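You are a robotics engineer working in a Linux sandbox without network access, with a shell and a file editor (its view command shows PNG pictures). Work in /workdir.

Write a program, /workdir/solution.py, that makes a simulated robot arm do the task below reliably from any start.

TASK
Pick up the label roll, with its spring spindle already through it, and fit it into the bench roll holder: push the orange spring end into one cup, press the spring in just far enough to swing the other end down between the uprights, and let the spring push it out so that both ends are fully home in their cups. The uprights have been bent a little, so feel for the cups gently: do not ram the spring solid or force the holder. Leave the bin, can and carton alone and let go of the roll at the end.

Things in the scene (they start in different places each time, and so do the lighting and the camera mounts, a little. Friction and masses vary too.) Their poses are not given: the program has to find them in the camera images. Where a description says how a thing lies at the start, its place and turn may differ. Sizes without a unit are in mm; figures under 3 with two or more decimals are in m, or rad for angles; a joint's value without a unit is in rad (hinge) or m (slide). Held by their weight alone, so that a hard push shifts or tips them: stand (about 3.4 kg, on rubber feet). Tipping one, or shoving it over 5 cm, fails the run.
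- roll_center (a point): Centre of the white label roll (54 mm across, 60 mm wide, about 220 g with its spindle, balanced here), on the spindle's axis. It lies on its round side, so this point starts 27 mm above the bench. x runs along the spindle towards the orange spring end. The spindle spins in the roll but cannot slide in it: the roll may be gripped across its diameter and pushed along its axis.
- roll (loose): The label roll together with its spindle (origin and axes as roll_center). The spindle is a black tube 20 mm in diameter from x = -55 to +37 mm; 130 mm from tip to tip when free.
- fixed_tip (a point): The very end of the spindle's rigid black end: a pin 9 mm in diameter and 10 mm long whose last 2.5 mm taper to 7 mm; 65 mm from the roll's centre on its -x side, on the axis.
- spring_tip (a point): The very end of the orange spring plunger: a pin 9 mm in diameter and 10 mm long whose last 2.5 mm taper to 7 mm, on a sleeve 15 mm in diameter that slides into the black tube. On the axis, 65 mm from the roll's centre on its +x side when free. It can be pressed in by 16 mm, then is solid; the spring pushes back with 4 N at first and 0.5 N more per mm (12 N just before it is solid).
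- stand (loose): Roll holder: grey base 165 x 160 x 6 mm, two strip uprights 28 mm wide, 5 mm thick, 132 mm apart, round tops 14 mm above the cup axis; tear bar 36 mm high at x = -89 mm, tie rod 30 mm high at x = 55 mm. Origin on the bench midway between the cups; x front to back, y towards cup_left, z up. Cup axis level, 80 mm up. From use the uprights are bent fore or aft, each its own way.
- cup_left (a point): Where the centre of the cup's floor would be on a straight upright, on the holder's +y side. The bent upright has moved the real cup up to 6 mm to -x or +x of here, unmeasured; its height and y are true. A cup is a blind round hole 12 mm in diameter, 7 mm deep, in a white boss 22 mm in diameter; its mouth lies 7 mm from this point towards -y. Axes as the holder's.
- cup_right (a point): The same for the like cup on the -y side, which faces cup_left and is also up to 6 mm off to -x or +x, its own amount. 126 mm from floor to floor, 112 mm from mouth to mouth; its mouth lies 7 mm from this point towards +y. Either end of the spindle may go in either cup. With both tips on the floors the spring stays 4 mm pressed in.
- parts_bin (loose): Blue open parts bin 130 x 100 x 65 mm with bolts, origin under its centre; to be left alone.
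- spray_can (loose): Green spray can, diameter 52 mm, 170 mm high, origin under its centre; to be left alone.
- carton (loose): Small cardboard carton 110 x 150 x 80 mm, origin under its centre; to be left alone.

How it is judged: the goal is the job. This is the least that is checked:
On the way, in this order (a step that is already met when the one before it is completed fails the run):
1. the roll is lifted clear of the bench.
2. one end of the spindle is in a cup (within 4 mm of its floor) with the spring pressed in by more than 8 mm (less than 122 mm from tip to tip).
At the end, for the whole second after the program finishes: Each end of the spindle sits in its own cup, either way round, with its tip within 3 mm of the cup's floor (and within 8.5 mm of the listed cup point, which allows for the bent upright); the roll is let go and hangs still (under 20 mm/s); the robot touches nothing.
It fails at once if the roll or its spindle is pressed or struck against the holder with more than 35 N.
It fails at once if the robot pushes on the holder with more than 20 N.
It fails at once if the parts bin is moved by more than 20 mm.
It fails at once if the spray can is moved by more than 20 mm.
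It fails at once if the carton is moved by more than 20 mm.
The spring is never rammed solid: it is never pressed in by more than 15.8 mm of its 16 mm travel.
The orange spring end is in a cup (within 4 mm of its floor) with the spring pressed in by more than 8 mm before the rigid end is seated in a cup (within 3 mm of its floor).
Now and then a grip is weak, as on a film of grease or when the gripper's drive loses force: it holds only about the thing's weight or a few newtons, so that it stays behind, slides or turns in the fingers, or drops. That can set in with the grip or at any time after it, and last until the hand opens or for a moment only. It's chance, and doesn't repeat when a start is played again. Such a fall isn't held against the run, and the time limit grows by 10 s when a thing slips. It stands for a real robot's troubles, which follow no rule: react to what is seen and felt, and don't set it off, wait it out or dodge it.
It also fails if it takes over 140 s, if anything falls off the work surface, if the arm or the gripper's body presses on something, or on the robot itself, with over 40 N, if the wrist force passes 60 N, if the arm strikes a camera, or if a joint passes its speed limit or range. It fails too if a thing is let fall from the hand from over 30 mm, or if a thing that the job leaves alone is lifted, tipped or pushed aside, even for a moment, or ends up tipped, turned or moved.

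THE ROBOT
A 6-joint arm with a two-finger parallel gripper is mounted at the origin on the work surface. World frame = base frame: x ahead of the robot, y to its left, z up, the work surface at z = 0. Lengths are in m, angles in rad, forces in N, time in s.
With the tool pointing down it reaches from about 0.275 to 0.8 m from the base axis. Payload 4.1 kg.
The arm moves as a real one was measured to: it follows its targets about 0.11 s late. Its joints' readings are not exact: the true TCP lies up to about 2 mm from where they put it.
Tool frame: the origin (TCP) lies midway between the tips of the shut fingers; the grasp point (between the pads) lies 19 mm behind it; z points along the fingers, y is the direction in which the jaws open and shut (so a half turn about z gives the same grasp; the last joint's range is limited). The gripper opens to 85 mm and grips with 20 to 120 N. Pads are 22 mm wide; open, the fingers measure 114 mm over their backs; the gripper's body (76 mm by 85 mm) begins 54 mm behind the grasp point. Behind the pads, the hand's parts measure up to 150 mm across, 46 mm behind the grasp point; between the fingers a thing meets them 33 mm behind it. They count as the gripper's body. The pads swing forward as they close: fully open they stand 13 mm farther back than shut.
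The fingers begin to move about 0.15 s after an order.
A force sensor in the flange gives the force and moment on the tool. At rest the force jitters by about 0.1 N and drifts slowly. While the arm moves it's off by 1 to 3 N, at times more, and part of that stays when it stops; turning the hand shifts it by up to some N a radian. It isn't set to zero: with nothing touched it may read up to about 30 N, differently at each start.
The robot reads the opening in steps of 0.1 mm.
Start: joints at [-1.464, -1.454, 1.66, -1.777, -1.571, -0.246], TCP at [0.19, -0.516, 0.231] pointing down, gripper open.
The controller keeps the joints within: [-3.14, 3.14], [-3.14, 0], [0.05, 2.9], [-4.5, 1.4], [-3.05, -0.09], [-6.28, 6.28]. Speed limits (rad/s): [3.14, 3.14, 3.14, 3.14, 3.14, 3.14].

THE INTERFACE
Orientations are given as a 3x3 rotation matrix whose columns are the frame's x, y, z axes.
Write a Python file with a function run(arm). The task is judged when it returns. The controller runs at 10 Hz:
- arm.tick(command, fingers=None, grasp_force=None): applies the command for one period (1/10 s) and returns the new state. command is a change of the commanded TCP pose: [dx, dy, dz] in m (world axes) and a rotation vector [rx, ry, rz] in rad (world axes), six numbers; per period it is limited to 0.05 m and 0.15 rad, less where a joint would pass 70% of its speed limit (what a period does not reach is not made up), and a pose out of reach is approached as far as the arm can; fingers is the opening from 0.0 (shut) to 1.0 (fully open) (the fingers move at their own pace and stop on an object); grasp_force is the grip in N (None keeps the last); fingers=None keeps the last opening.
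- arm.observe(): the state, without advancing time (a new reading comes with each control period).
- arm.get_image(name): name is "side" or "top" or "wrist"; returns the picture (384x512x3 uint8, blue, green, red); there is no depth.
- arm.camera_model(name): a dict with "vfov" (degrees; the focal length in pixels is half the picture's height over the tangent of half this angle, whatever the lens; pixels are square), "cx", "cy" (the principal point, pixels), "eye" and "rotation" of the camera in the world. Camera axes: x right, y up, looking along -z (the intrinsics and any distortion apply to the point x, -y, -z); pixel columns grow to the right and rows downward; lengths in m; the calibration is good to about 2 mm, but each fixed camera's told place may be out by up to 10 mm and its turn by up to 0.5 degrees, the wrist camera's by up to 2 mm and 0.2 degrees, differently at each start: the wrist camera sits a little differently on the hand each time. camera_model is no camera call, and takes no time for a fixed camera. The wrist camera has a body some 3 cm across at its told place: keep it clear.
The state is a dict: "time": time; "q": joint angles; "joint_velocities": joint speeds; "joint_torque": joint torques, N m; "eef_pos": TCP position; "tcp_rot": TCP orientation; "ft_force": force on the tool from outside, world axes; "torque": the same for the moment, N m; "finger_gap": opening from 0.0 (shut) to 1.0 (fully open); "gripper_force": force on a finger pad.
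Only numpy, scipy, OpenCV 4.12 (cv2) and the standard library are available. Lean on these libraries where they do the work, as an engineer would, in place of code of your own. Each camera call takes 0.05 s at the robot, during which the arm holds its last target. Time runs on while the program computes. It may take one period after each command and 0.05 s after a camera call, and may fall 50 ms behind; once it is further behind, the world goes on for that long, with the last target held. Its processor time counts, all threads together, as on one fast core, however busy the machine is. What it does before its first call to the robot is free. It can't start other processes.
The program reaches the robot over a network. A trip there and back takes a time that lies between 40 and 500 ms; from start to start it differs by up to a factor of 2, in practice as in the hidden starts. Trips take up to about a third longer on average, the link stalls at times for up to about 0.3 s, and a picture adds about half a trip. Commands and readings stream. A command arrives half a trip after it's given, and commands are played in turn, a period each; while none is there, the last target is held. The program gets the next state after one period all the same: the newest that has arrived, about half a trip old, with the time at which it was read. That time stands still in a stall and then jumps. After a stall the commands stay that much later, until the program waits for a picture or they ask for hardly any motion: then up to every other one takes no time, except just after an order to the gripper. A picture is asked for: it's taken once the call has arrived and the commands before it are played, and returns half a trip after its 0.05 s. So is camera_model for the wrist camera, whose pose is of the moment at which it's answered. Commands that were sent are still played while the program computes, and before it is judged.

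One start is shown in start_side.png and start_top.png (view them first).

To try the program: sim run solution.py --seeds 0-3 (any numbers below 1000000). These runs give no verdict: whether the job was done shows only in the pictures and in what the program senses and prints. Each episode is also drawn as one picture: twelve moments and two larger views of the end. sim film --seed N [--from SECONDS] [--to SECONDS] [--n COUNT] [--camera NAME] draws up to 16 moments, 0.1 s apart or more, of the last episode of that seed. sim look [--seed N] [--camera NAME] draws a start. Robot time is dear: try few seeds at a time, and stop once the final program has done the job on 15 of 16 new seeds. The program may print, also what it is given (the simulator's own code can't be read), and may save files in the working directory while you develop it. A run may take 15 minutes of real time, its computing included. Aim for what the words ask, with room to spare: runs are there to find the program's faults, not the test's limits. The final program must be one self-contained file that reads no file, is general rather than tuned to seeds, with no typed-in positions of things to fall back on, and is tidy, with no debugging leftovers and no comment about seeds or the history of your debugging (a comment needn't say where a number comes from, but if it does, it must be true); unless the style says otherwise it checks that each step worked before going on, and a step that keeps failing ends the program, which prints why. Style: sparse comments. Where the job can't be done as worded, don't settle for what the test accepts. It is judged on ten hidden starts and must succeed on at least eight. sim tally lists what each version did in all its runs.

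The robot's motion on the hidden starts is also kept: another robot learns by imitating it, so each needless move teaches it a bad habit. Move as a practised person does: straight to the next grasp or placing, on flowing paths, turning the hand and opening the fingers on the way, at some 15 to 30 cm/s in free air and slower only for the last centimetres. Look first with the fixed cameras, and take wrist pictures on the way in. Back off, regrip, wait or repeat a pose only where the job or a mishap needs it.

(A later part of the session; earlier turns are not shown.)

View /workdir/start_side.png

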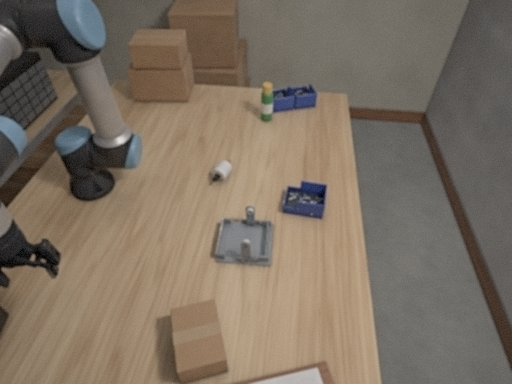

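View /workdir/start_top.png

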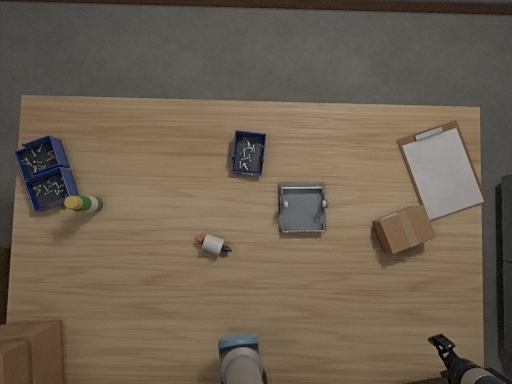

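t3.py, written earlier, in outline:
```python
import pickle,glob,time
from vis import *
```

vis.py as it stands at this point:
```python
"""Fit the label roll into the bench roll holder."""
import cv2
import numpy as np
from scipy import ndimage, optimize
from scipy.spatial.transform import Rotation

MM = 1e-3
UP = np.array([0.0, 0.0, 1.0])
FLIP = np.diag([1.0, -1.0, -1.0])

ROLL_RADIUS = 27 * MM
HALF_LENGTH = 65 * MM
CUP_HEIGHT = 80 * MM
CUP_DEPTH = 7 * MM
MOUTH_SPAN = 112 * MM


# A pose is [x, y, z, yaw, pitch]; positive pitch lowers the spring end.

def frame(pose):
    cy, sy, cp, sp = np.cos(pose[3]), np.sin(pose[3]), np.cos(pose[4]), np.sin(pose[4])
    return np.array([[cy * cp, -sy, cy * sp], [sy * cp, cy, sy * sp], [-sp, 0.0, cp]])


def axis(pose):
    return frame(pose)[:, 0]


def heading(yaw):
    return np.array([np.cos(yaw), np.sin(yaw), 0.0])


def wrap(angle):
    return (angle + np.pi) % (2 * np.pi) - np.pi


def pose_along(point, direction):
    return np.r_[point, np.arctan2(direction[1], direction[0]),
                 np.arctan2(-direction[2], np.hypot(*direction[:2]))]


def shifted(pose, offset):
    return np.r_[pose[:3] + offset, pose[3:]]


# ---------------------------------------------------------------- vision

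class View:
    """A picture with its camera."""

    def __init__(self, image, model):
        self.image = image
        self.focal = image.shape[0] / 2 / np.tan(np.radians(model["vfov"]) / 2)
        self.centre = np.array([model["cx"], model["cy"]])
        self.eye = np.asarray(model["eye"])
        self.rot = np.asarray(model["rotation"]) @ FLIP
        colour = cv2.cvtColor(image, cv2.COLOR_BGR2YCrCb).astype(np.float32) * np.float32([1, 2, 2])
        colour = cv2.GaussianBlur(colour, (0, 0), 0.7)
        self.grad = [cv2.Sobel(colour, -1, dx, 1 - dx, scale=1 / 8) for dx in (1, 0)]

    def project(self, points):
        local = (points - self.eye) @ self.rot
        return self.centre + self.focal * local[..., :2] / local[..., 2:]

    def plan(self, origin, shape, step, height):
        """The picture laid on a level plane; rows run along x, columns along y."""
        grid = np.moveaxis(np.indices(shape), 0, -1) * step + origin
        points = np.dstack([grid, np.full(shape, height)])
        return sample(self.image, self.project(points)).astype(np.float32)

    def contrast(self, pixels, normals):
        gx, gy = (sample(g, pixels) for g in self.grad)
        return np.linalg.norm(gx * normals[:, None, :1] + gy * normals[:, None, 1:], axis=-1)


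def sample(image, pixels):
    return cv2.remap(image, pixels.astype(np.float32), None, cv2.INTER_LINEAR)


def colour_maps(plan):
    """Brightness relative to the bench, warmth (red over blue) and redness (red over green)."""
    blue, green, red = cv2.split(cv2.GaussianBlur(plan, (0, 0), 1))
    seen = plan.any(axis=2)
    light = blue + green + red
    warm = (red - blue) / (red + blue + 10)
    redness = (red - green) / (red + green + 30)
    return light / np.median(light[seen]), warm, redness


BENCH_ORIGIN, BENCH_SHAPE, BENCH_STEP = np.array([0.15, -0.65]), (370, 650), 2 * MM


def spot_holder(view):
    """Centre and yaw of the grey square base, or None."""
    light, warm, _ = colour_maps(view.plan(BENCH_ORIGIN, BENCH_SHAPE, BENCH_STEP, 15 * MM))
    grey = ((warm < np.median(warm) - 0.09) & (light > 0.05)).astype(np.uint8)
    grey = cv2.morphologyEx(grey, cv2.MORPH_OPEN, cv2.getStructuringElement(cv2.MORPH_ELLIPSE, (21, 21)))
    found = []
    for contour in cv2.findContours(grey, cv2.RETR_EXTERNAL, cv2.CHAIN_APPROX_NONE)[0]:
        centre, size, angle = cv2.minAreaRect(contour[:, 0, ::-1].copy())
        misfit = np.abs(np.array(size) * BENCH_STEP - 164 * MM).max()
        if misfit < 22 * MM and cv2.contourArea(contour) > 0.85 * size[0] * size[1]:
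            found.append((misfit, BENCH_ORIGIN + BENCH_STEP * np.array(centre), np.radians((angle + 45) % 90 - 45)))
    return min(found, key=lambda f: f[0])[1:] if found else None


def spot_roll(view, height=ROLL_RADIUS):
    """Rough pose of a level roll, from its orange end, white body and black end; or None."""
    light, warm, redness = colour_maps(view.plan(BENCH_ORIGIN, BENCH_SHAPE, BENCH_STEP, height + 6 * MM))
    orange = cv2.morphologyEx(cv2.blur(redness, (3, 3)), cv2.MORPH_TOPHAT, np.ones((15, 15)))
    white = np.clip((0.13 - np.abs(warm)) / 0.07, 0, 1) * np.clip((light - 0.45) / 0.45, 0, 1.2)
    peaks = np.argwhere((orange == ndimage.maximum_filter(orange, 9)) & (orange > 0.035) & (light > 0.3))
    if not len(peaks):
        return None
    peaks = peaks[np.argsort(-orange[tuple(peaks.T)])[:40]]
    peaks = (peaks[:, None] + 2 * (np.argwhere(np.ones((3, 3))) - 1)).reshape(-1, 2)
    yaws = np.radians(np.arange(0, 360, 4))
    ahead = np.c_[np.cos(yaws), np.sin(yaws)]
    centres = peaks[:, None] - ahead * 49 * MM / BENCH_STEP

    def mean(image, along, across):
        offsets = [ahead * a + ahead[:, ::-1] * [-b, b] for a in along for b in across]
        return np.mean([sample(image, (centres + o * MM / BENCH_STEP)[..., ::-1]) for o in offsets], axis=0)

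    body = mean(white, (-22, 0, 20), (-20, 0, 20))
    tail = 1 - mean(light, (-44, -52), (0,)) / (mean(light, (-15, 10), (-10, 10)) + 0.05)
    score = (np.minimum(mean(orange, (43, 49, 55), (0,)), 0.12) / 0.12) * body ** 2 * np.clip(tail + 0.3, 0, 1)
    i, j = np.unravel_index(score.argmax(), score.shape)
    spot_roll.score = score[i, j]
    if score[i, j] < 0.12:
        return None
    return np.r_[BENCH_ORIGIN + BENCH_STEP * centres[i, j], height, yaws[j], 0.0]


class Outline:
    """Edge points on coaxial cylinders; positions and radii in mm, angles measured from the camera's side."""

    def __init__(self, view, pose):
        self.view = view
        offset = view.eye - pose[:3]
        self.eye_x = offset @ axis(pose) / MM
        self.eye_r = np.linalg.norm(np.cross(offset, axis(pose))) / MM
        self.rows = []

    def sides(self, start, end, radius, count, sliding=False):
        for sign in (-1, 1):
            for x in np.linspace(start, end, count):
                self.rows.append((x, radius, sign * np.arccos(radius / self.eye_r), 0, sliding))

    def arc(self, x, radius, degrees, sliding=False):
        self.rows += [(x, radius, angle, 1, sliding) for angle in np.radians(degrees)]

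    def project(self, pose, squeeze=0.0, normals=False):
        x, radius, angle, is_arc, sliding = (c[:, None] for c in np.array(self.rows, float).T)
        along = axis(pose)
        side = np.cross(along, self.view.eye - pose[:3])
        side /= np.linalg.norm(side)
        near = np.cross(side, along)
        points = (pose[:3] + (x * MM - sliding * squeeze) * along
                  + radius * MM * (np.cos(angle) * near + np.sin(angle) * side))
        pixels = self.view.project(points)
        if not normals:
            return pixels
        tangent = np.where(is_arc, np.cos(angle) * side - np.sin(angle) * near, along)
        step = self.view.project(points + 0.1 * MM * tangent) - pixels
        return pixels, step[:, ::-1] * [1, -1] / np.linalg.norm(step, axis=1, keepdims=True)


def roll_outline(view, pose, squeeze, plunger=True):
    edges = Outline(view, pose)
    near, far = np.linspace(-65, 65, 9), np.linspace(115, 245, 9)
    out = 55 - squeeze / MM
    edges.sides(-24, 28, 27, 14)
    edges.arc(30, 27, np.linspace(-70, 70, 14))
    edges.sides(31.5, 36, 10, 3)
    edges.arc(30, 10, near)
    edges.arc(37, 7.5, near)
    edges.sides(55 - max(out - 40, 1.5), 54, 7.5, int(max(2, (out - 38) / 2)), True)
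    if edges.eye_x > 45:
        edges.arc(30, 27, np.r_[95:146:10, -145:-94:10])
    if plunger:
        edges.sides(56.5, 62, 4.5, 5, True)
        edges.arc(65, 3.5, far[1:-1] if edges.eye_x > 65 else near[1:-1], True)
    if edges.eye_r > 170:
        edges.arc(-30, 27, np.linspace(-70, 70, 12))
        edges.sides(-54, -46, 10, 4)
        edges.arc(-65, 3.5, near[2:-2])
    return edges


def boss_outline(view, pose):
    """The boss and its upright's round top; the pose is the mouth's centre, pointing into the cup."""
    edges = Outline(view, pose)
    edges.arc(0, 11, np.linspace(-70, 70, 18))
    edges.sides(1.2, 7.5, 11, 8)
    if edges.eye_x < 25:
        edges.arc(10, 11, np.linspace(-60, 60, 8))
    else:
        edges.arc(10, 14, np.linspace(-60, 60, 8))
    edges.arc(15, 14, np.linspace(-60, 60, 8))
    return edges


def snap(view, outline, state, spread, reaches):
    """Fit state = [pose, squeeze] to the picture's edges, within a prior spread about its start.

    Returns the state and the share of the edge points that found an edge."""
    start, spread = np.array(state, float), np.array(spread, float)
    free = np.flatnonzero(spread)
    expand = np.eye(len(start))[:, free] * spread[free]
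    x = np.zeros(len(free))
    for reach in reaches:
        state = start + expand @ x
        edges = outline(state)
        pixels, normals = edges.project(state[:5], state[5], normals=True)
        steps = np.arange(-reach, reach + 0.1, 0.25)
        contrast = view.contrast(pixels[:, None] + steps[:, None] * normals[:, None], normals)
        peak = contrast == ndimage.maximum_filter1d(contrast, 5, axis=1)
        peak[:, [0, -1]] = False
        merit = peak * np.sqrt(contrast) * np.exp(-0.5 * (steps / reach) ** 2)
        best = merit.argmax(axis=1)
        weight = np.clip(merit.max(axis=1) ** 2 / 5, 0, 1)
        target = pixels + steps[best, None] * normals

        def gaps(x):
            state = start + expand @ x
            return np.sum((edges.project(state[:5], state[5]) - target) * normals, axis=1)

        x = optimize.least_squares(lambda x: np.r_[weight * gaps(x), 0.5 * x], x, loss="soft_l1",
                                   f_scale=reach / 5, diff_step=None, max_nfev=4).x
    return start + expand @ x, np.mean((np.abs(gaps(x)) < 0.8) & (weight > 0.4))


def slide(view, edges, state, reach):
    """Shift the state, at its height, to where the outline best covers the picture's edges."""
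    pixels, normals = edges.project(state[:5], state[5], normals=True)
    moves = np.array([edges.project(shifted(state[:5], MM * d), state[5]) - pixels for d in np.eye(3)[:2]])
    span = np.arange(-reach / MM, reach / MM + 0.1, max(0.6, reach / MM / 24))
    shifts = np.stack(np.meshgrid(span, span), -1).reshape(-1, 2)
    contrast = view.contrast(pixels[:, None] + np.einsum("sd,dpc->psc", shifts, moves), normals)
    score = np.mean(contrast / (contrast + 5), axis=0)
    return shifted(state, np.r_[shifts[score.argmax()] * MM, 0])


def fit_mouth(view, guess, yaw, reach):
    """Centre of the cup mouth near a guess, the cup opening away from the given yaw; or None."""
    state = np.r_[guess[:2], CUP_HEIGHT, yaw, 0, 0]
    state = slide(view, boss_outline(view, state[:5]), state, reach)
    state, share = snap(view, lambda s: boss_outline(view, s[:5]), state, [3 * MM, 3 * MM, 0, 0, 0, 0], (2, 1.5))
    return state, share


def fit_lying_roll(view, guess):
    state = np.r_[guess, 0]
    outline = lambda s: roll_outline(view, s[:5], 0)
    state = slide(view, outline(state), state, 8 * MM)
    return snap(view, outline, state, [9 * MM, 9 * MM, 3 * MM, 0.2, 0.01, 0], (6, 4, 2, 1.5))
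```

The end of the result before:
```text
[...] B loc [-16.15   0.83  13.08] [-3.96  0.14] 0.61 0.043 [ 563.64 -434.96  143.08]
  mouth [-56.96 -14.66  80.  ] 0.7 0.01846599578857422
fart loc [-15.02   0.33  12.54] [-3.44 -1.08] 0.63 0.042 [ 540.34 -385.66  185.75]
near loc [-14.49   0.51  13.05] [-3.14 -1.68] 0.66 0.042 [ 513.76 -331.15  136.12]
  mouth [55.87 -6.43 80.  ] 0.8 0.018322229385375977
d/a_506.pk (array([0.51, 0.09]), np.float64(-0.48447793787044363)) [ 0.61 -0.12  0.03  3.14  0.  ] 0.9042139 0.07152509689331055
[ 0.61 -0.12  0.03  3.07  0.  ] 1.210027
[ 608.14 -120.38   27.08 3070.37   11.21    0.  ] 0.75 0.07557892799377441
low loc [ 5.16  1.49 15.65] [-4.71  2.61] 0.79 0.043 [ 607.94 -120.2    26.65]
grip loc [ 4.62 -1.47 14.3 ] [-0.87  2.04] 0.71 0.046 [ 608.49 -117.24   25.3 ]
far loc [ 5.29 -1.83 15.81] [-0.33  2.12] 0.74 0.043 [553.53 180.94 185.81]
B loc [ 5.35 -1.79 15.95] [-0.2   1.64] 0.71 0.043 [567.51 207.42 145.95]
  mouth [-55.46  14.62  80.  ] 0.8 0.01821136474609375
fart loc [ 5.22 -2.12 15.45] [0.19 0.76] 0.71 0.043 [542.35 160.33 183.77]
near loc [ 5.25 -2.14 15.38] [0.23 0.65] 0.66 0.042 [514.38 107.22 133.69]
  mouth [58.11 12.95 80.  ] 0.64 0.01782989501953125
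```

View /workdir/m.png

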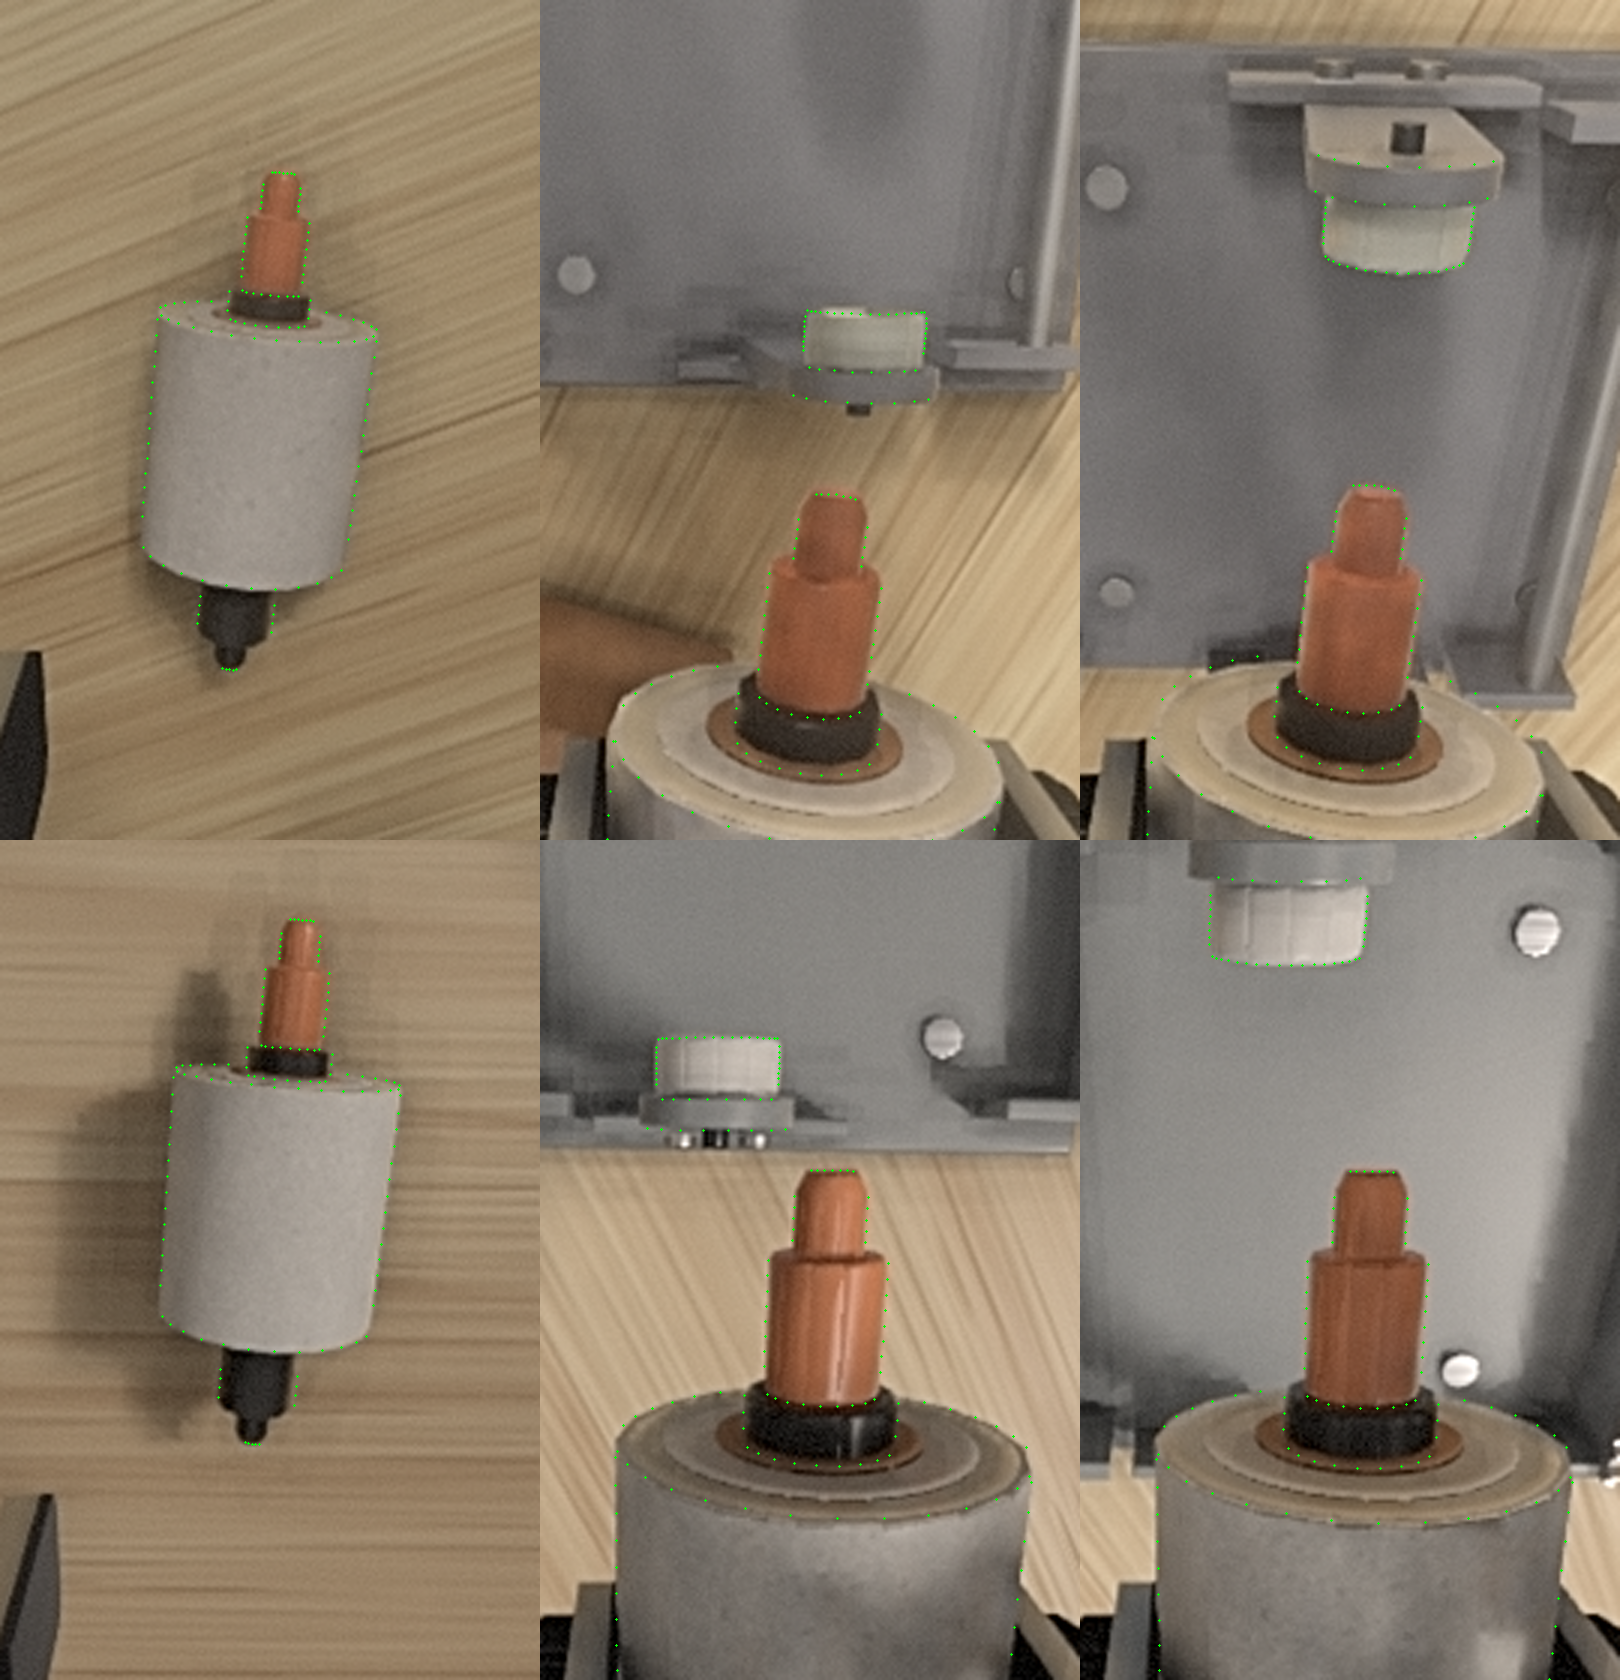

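```bash
cd /workdir; cat > t4.py <<'E'
from t3 import *
ims=[]
for f in ['d/a_506.pk','d/a_434.pk']:
    D=pickle.load(open(f,'rb')); P={p['name']:p for p in D['pics']}
    v=View(P['roll']['img'],P['roll']['m']); r=spot_roll(v);s,q=fit_lying_roll(v,r)
    p=P['low'];v=View(p['img'],p['m'])
    o=lambda s: roll_outline(v,s[:5],s[5])
    g=slide(v,o(s),s,10*MM); g[4]=0
    g,q=snap(v,o,g,[9*MM,9*MM,5*MM,.2,0,0],(6,4,2,1.5)); print(g*1e3,q)
    ims.append(draw(v,[o(g).project(g[:5])],(225,100,385,384),5))
cv2.imwrite('m.png',np.hstack(ims))
E
python3 t4.py
```

View /workdir/m.png

```text
[ 607.87 -120.07   26.41 3069.68    0.      0.  ] 0.6396396396396397
[ 588.98 -272.77   26.03 1306.71    0.      0.  ] 0.7297297297297297
```

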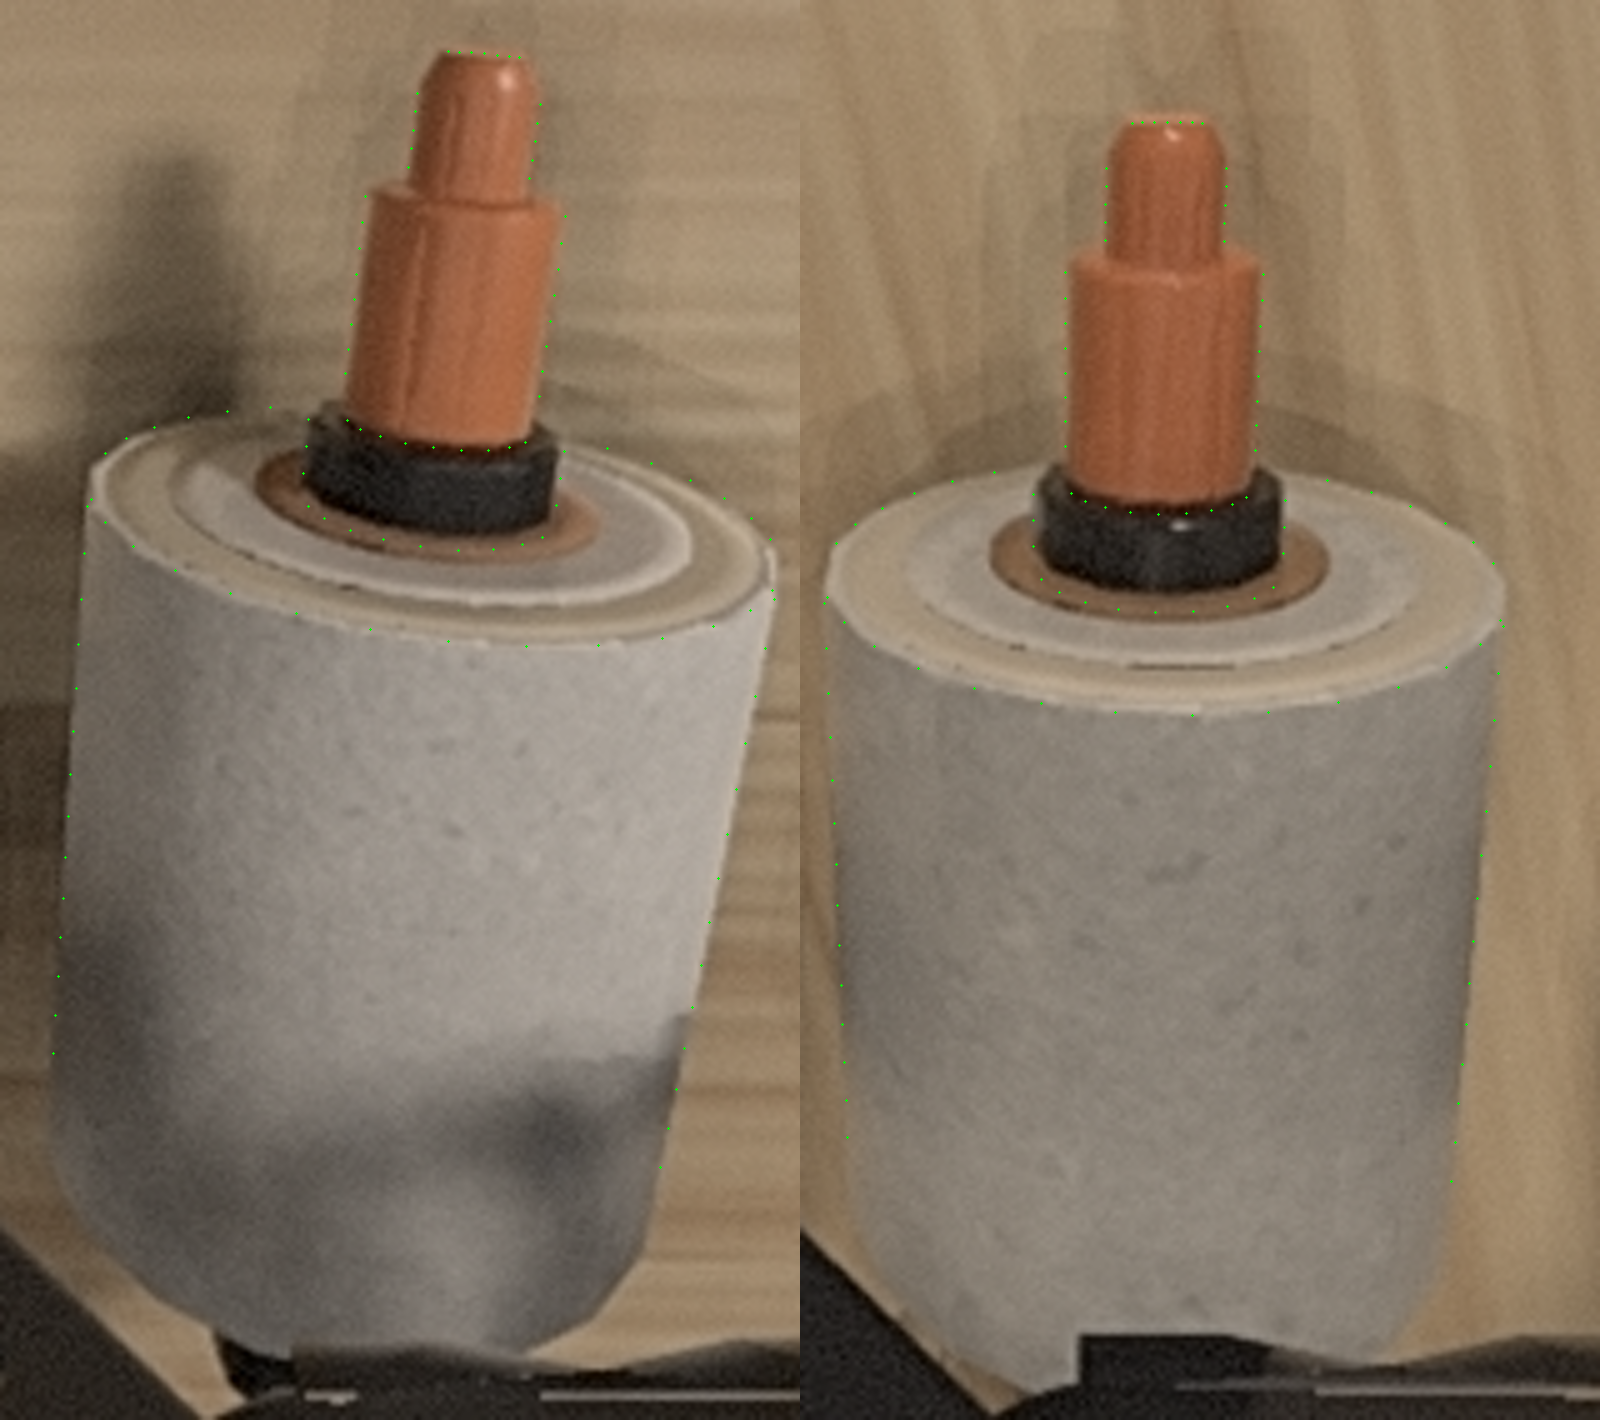

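```bash
cd /workdir; python3 - <<'E'
s=open('vis.py').read()
a=s.index("        def gaps(x):"); b=s.index("def slide(")
s=s[:a]+'''        def gaps(x):
            state = start + expand @ x
            return np.sum((edges.project(state[:5], state[5]) - target) * normals, axis=1)

        gap, slope = gaps(x), optimize.approx_fprime(x, gaps, 1e-4)
        change = optimize.least_squares(
            lambda d: np.r_[weight * (gap + slope @ d), 0.4 * (x + d)], np.zeros_like(x),
            lambda d: np.r_[weight[:, None] * slope, 0.4 * np.eye(len(x))],
            loss="cauchy", f_scale=reach / 3, max_nfev=12).x
        x = x + change
    snap.dbg = (edges, gaps(x), weight, normals)
    return start + expand @ x, np.mean((np.abs(gaps(x)) < 0.8) & (weight > 0.4))


'''+s[b:]
s=s.replace('''    edges.sides(31.5, 36, 10, 3)
    edges.arc(30, 10, near)
''','''    edges.sides(32.5, 36, 10, 3)
    edges.arc(31.3, 10, near)
    edges.arc(31.3, 13.5, np.linspace(-100, 100, 11))
''')
open('vis.py','w').write(s)
s=open('t3.py').read()
s=s.replace("        loc=F.T","""        e,gp,w,nn=snap.dbg
        for row,a,b,n_ in zip(e.rows,gp,w,nn):
            if b>.4: R.setdefault((row[0] if row[3] else 'side',row[1],abs(row[2])>1.6),[]).append(a*(np.sign(n_[1]) if row[3] else np.sign(n_[0])*np.sign(row[2])))
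        loc=F.T""").replace("  rows=[]\n","  rows=[];R={}\n")+"  for k,v in R.items(): print(k,len(v),np.percentile(v,[25,50,75]))\n"
open('t3.py','w').write(s)
E
python3 t3.py
```

```text
d/a_434.pk (array([0.43, 0.27]), np.float64(-0.40187074217684804)) [ 0.59 -0.27  0.03  1.33  0.  ] 0.79754186 0.0865945816040039
[ 0.59 -0.27  0.03  1.26  0.  ] 0.74244934
[ 590.13 -273.53   25.54 1312.41   -1.8     0.  ] 0.8571428571428571 0.07225179672241211
low loc [-0.09  4.05 15.13] [0.85 0.22] 0.77 0.022 [ 588.98 -272.74   26.13]
grip loc [-0.29 -2.1  14.53] [0.74 0.09] 0.72 0.023 [ 594.84 -274.63   25.53]
far loc [ 0.   -1.58 14.41] [ 0.8  -0.13] 0.69 0.022 [393.51 169.5  184.41]
B loc [ 0.57 -1.61 14.4 ] [ 1.   -1.03] 0.7 0.022 [382.06 142.39 144.4 ]
  mouth [-61.06 -10.36  80.  ] 0.7 0.012750387191772461
fart loc [ 0.21 -1.65 14.61] [0.4  2.14] 0.64 0.024 [402.79 191.28 184.14]
near loc [ 0.28 -1.66 14.3 ] [0.51 1.11] 0.66 0.023 [426.18 246.53 133.83]
  mouth [ 51.76 -12.58  80.  ] 0.82 0.011503934860229492
d/a_496.pk (array([ 0.5 , -0.29]), np.float64(0.4497596383196256)) [0.46 0.16 0.03 2.72 0.  ] 1.0512449 0.050635576248168945
[0.48 0.15 0.03 2.65 0.  ] 1.1865251
[ 474.36  153.31   25.47 2661.45   10.48    0.  ] 0.7619047619047619 0.04322385787963867
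low loc [-14.75   6.88  15.65] [-4.94  0.34] 0.69 0.021 [473.75 153.59  26.65]
grip loc [-15.36   1.09  15.49] [-3.8   0.08] 0.68 0.021 [476.49 158.72  26.49]
far loc [-14.78   1.43  14.97] [-3.96 -0.07] 0.68 0.022 [ 549.44 -406.99  184.97]
B loc [-15.7    1.13  13.94] [-4.12  0.43] 0.66 0.021 [ 563.18 -434.69  143.94]
  mouth [-56.73 -15.01  80.  ] 0.76 0.01296234130859375
fart loc [-14.71   1.66  15.45] [-4.53  0.59] 0.69 0.022 [ 538.71 -385.34  188.51]
near loc [-14.5    1.55  15.44] [-4.18  0.25] 0.72 0.022 [ 512.59 -331.1   138.44]
  mouth [56.37 -6.77 80.  ] 0.76 0.012276411056518555
d/a_506.pk (array([0.51, 0.09]), np.float64(-0.48447793787044363)) [ 0.61 -0.12  0.03  3.14  0.  ] 0.9042139 0.05046486854553223
[ 0.61 -0.12  0.03  3.07  0.  ] 1.210027
[ 608.73 -120.34   25.98 3069.54   12.83    0.  ] 0.8027210884353742 0.04448080062866211
low loc [ 5.06  1.48 15.93] [-4.36  0.82] 0.69 0.022 [ 608.05 -120.2    26.93]
grip loc [ 4.92 -1.52 16.63] [-0.28  1.03] 0.69 0.023 [ 608.19 -117.19   27.63]
far loc [ 5.26 -1.81 15.98] [-0.19  1.26] 0.63 0.021 [553.57 180.96 185.98]
B loc [ 5.23 -1.82 15.83] [-0.02  0.75] 0.69 0.019 [567.54 207.54 145.83]
  mouth [-55.15  14.15  80.  ] 0.8 0.010561943054199219
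fart loc [ 5.18 -2.12 15.44] [0.23 0.67] 0.72 0.02 [542.38 160.36 183.76]
near loc [ 5.25 -2.1  15.5 ] [0.28 0.56] 0.73 0.02 [514.41 107.19 133.81]
  mouth [58.41 12.46 80.  ] 0.64 0.01090860366821289
('side', 27, np.False_) 447 [-0.35 -0.06  0.25]
(30, 27, np.False_) 230 [-0.45 -0.09  0.25]
('side', 10, np.False_) 92 [0.49 0.75 1.01]
(31.3, 10, np.False_) 152 [-0.38  0.06  0.45]
(31.3, 13.5, np.True_) 34 [-0.39  0.01  0.18]
(31.3, 13.5, np.False_) 107 [-0.64 -0.12  0.34]
(37, 7.5, np.False_) 93 [0.27 1.05 1.21]
('side', 7.5, np.False_) 265 [0.24 0.53 0.92]
(30, 27, np.True_) 199 [-0.55 -0.16  0.13]
('side', 4.5, np.False_) 178 [0.01 0.28 0.54]
(65, 3.5, np.True_) 126 [-0.18  0.07  0.34]
```

```bash
cd /workdir; mkdir -p tops; for s in $(seq 20 79); do f=$(sim look --seed $s --camera top | awk '{print $2}'); mv $f tops/$s.png; done
sed -i 's/edges.sides(32.5, 36, 10, 3)/edges.sides(32.5, 36, 9.7, 3)/; s/edges.arc(37, 7.5, near)/edges.arc(37.3, 7.4, near)/; s/54, 7.5, int/54, 7.3, int/; s/edges.sides(56.5, 62, 4.5, 5, True)/edges.sides(56.5, 62, 4.4, 5, True)/; s/edges.sides(-24, 28, 27, 14)/edges.sides(-27 if edges.eye_r > 170 else -5, 28, 27, 14)/' vis.py; python3 t3.py | grep -v "^\[" 
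cat > t5.py <<'E'
from t3 import *
m=pickle.load(open('d/a_506.pk','rb'))['top'][1]
ims=[]
for s in range(20,80):
    im=cv2.imread(f'tops/{s}.png'); v=View(im,m); H=spot_holder(v); r=spot_roll(v)
    pl=v.plan(BENCH_ORIGIN,BENCH_SHAPE,BENCH_STEP,.09); b,g,rr=cv2.split(cv2.GaussianBlur(pl,(0,0),2)); gr=(g-np.maximum(rr,b))/(g+20)
    can=BENCH_ORIGIN+BENCH_STEP*np.argwhere(gr>.1).mean(0)
    print(s,H[0],round(H[1],2),r[[0,1,3]],round(spot_roll.score,2),can,gr.max().round(2),(gr>.1).sum(),'d',np.array([np.linalg.norm(can-H[0]),np.linalg.norm(can-r[:2]),np.linalg.norm(H[0]-r[:2])]))
    a,b=v.project(np.array([r[:3],r[:3]+.1*axis(r)])).astype(int); cv2.line(im,a,b,(0,0,255))
    c=np.r_[H[0],.015];a,b=v.project(np.array([c,c+.1*heading(H[1])])).astype(int); cv2.line(im,a,b,(0,255,0))
    ims.append(im[130:280,100:400])
cv2.imwrite('m.png',np.vstack([np.hstack(ims[i:i+6]) for i in range(0,60,6)]))
E
python3 t5.py
```

View /workdir/m.png

```text
d/a_434.pk (array([0.43, 0.27]), np.float64(-0.40187074217684804)) [ 0.59 -0.27  0.03  1.33  0.  ] 0.79754186 0.07997488975524902
low loc [ 0.03  4.11 15.41] [0.84 0.31] 0.84 0.034 [ 588.96 -272.62   26.41]
grip loc [-0.01 -1.67 15.75] [0.42 0.63] 0.8 0.031 [ 594.5  -274.24   26.75]
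far loc [ 0.6  -1.32 15.41] [ 0.69 -0.22] 0.73 0.033 [393.51 170.16 185.41]
B loc [ 0.63 -1.62 14.7 ] [ 1.02 -0.9 ] 0.81 0.032 [382.1  142.44 144.7 ]
  mouth [-60.98 -10.3   80.  ] 0.62 0.01700139045715332
fart loc [ 0.45 -1.26 15.78] [0.41 1.1 ] 0.84 0.032 [402.64 191.9  185.22]
near loc [ 0.53 -1.24 15.76] [0.43 0.97] 0.8 0.034 [426.02 247.23 135.18]
  mouth [ 51.85 -12.54  80.  ] 0.8 0.0156707763671875
d/a_496.pk (array([ 0.5 , -0.29]), np.float64(0.4497596383196256)) [0.46 0.16 0.03 2.72 0.  ] 1.0512449 0.06630611419677734
low loc [-14.46   6.98  16.17] [-5.02  0.44] 0.7 0.031 [473.44 153.61  27.17]
grip loc [-15.32   0.37  14.32] [-3.07 -1.05] 0.72 0.033 [476.72 159.4   25.32]
far loc [-14.82   1.43  14.73] [-4.29 -0.21] 0.79 0.033 [ 549.46 -407.02  184.73]
B loc [-15.13   1.46  14.67] [-4.39  0.35] 0.78 0.035 [ 562.63 -434.32  144.67]
  mouth [-56.78 -14.72  80.  ] 0.68 0.016430377960205078
fart loc [-14.7    1.6   15.25] [-4.62  0.38] 0.83 0.032 [ 538.78 -385.34  188.3 ]
near loc [-14.52   1.5   15.17] [-4.1   0.05] 0.84 0.034 [ 512.66 -331.16  138.18]
  mouth [56.26 -6.48 80.  ] 0.82 0.015710830688476562
d/a_506.pk (array([0.51, 0.09]), np.float64(-0.48447793787044363)) [ 0.61 -0.12  0.03  3.14  0.  ] 0.9042139 0.07635283470153809
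low loc [ 5.1   1.5  16.16] [-4.27  0.9 ] 0.86 0.023 [ 608.01 -120.21   27.16]
grip loc [ 4.94 -1.59 16.65] [-0.16  1.1 ] 0.84 0.025 [ 608.17 -117.12   27.65]
far loc [ 5.22 -1.86 15.83] [0.04 0.69] 0.82 0.023 [553.54 181.02 185.83]
B loc [ 5.21 -1.87 15.67] [0.03 0.64] 0.85 0.021 [567.51 207.58 145.67]
  mouth [-55.19  14.08  80.  ] 0.8 0.011009693145751953
fart loc [ 5.27 -1.9  15.86] [0.05 0.78] 0.89 0.022 [542.48 160.09 184.15]
near loc [ 5.31 -1.92 15.81] [0.05 0.68] 0.92 0.022 [514.51 106.98 134.09]
  mouth [58.4  12.38 80.  ] 0.62 0.013103723526000977
('side', 27, np.False_) 476 [-0.28 -0.    0.25]
(30, 27, np.False_) 233 [-0.47 -0.18  0.19]
('side', 9.7, np.False_) 106 [-0.05  0.1   0.52]
(31.3, 10, np.False_) 159 [-0.29 -0.04  0.24]
(31.3, 13.5, np.True_) 33 [-0.43 -0.13  0.12]
(31.3, 13.5, np.False_) 98 [-0.54 -0.05  0.31]
(37.3, 7.4, np.False_) 154 [0.28 0.5  0.74]
('side', 7.3, np.False_) 286 [-0.02  0.25  0.53]
(30, 27, np.True_) 196 [-0.59 -0.22  0.04]
('side', 4.4, np.False_) 179 [-0.18  0.05  0.31]
(65, 3.5, np.True_) 122 [-0.25  0.02  0.28]
20 [ 0.44 -0.26] 0.0 [0.48 0.29 0.98] 0.86 [0.62 0.49] 0.29 291 d [0.78 0.25 0.55]
21 [0.6  0.14] -0.41 [ 0.57 -0.16  2.44] 0.48 [nan nan] 0.09 0 d [nan nan 0.3]
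22 [ 0.54 -0.2 ] 0.14 [ 0.81 -0.61  1.19] 0.78 [0.62 0.47] 0.22 187 d [0.67 1.1  0.49]
23 [0.64 0.19] -0.41 [ 0.51 -0.14  0.35] 0.66 [0.55 0.45] 0.24 170 d [0.27 0.59 0.36]
24 [ 0.61 -0.26] -0.02 [0.62 0.17 2.93] 0.41 [0.55 0.39] 0.17 88 d [0.66 0.23 0.44]
25 [0.44 0.18] -0.11 [ 0.41 -0.28  1.47] 0.49 [0.61 0.41] 0.2 135 d [0.28 0.72 0.46]
26 [0.53 0.12] 0.2 [ 0.51 -0.18  3.  ] 0.56 [0.55 0.46] 0.21 157 d [0.34 0.64 0.3 ]
27 [ 0.57 -0.22] -0.22 [0.67 0.26 1.88] 0.96 [0.54 0.48] 0.23 170 d [0.7  0.25 0.49]
28 [0.5  0.13] -0.48 [ 0.79 -0.61  1.4 ] 0.77 [0.54 0.42] 0.25 163 d [0.3  1.06 0.79]
29 [0.46 0.18] -0.23 [ 0.81 -0.61  1.05] 0.75 [0.47 0.46] 0.19 142 d [0.28 1.12 0.87]
30 [0.44 0.14] 0.12 [ 0.48 -0.2   3.98] 0.81 [0.58 0.48] 0.22 193 d [0.37 0.68 0.34]
31 [ 0.61 -0.19] -0.07 [0.47 0.2  6.  ] 0.92 [0.51 0.44] 0.22 146 d [0.64 0.24 0.42]
32 [ 0.6  -0.15] -0.17 [0.55 0.08 4.05] 0.86 [0.6  0.47] 0.22 169 d [0.62 0.39 0.24]
33 [ 0.63 -0.16] -0.3 [ 0.81 -0.62  1.12] 0.77 [0.61 0.47] 0.22 192 d [0.63 1.1  0.49]
34 [0.47 0.24] 0.14 [ 0.55 -0.28  3.63] 0.32 [0.6  0.47] 0.2 148 d [0.27 0.76 0.53]
35 [ 0.53 -0.36] 0.46 [ 0.82 -0.61  1.4 ] 0.53 [0.48 0.46] 0.14 71 d [0.82 1.12 0.38]
36 [0.51 0.27] -0.11 [ 0.54 -0.26  0.  ] 0.7 [0.55 0.43] 0.22 156 d [0.16 0.69 0.53]
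37 [ 0.57 -0.27] 0.21 [0.62 0.09 3.  ] 0.83 [0.52 0.43] 0.15 76 d [0.7  0.36 0.35]
38 [0.5  0.05] 0.11 [ 0.82 -0.61  1.4 ] 0.75 [0.63 0.43] 0.24 199 d [0.41 1.06 0.73]
39 [ 0.56 -0.2 ] -0.2 [0.54 0.11 4.05] 0.63 [0.58 0.42] 0.24 161 d [0.62 0.31 0.31]
40 [ 0.51 -0.17] -0.44 [0.48 0.21 4.33] 0.62 [nan nan] 0.06 0 d [ nan  nan 0.38]
41 [0.53 0.17] 0.33 [ 0.55 -0.17  3.42] 0.49 [0.67 0.47] 0.22 192 d [0.34 0.66 0.34]
42 [0.55 0.12] 0.17 [ 0.62 -0.19  1.33] 0.38 [0.55 0.46] 0.2 130 d [0.34 0.64 0.31]
43 [0.49 0.15] 0.32 [ 0.6  -0.33  4.19] 0.65 [0.5  0.45] 0.18 107 d [0.3  0.78 0.49]
44 [0.44 0.06] 0.49 [ 0.45 -0.13  1.12] 0.97 [0.51 0.47] 0.14 65 d [0.42 0.61 0.2 ]
45 [0.6  0.09] 0.31 [ 0.81 -0.61  1.12] 0.8 [0.55 0.42] 0.21 153 d [0.34 1.07 0.73]
46 [0.69 0.14] 0.13 [ 0.64 -0.15  3.  ] 0.86 [0.58 0.41] 0.21 146 d [0.29 0.56 0.29]
47 [0.5  0.19] -0.39 [ 0.66 -0.18  3.07] 0.91 [0.55 0.45] 0.21 171 d [0.27 0.64 0.4 ]
48 [0.64 0.07] 0.17 [ 0.48 -0.24  5.65] 0.79 [0.55 0.48] 0.16 93 d [0.42 0.72 0.35]
49 [0.4  0.19] 0.16 [ 0.59 -0.18  2.09] 0.64 [nan nan] 0.07 0 d [ nan  nan 0.42]
50 [0.57 0.27] 0.46 [ 0.51 -0.12  4.82] 1.08 [0.61 0.47] 0.28 278 d [0.2  0.59 0.39]
51 [ 0.56 -0.2 ] -0.31 [0.53 0.17 0.84] 0.7 [0.6  0.46] 0.12 35 d [0.65 0.29 0.37]
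52 [ 0.64 -0.19] -0.5 [0.47 0.22 2.3 ] 0.76 [0.49 0.45] 0.3 292 d [0.65 0.23 0.44]
53 [ 0.62 -0.12] 0.44 [0.42 0.32 1.82] 1.12 [0.6  0.46] 0.26 246 d [0.58 0.23 0.48]
54 [ 0.42 -0.32] 0.0 [0.64 0.13 1.33] 0.77 [0.53 0.46] 0.2 155 d [0.78 0.34 0.49]
55 [ 0.5  -0.18] -0.3 [0.5  0.17 4.89] 0.88 [0.61 0.47] 0.21 165 d [0.66 0.32 0.35]
56 [0.64 0.11] 0.24 [ 0.61 -0.14  1.68] 1.12 [0.66 0.41] 0.21 156 d [0.3  0.56 0.26]
57 [0.44 0.23] -0.16 [ 0.62 -0.17  3.63] 0.72 [0.58 0.39] 0.17 112 d [0.22 0.57 0.44]
58 [ 0.5  -0.35] -0.32 [0.49 0.09 3.56] 0.72 [0.57 0.42] 0.17 129 d [0.77 0.35 0.43]
59 [ 0.56 -0.11] -0.15 [0.59 0.34 6.21] 1.02 [0.5  0.51] 0.19 129 d [0.62 0.19 0.45]
60 [ 0.47 -0.27] 0.46 [0.54 0.15 0.84] 0.58 [0.6  0.41] 0.16 91 d [0.69 0.27 0.43]
61 [ 0.56 -0.04] 0.19 [0.57 0.1  0.56] 1.22 [0.56 0.44] 0.21 177 d [0.48 0.34 0.14]
62 [ 0.62 -0.17] -0.22 [0.59 0.28 4.75] 0.96 [0.58 0.48] 0.22 159 d [0.65 0.19 0.46]
63 [ 0.59 -0.23] 0.0 [0.52 0.24 1.05] 0.54 [0.51 0.51] 0.15 89 d [0.75 0.27 0.48]
64 [ 0.56 -0.15] -0.17 [0.45 0.26 6.  ] 0.88 [0.58 0.45] 0.21 157 d [0.6  0.23 0.43]
65 [ 0.69 -0.17] -0.31 [ 0.82 -0.61  1.47] 0.66 [0.63 0.49] 0.28 302 d [0.66 1.11 0.45]
66 [ 0.59 -0.08] 0.12 [0.62 0.12 5.79] 0.75 [0.54 0.39] 0.2 128 d [0.48 0.29 0.2 ]
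67 [ 0.45 -0.22] -0.25 [0.48 0.25 3.91] 0.49 [0.55 0.45] 0.19 129 d [0.68 0.21 0.47]
68 [0.54 0.21] 0.15 [ 0.48 -0.3   4.47] 0.9 [0.51 0.41] 0.2 147 d [0.2  0.71 0.51]
69 [0.55 0.24] 0.24 [ 0.49 -0.16  2.23] 0.47 [0.63 0.48] 0.23 181 d [0.26 0.66 0.41]
70 [0.49 0.1 ] 0.46 [ 0.6  -0.18  4.82] 0.65 [0.55 0.44] 0.2 148 d [0.34 0.62 0.31]
71 [0.54 0.17] 0.12 [ 0.82 -0.61  1.26] 0.66 [nan nan] 0.06 0 d [ nan  nan 0.83]
72 [ 0.5  -0.28] -0.43 [ 0.77 -0.61  1.05] 0.73 [0.58 0.49] 0.12 53 d [0.78 1.12 0.42]
73 [ 0.47 -0.3 ] 0.46 [0.53 0.22 2.02] 1.12 [0.5  0.43] 0.28 288 d [0.73 0.21 0.53]
74 [ 0.53 -0.19] 0.14 [0.46 0.3  4.82] 0.61 [0.52 0.49] 0.17 111 d [0.67 0.19 0.5 ]
75 [0.56 0.2 ] 0.21 [ 0.65 -0.26  1.05] 0.6 [0.65 0.48] 0.25 192 d [0.29 0.74 0.47]
76 [0.47 0.29] 0.23 [ 0.5  -0.11  3.63] 0.91 [0.47 0.46] 0.26 199 d [0.17 0.57 0.4 ]
77 [ 0.4  -0.33] -0.21 [0.53 0.05 3.77] 0.68 [0.66 0.41] 0.14 47 d [0.79 0.38 0.41]
78 [ 0.53 -0.14] 0.32 [ 0.83 -0.62  1.19] 0.85 [0.54 0.49] 0.17 105 d [0.63 1.14 0.56]
79 [ 0.58 -0.15] -0.47 [0.62 0.05 6.21] 0.76 [0.53 0.5 ] 0.15 92 d [0.66 0.47 0.2 ]
/workdir/t5.py:7: RuntimeWarning: Mean of empty slice.
  can=BENCH_ORIGIN+BENCH_STEP*np.argwhere(gr>.1).mean(0)
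numpy/_core/_methods.py:136: RuntimeWarning: invalid value encountered in divide
  ret = um.true_divide(
```

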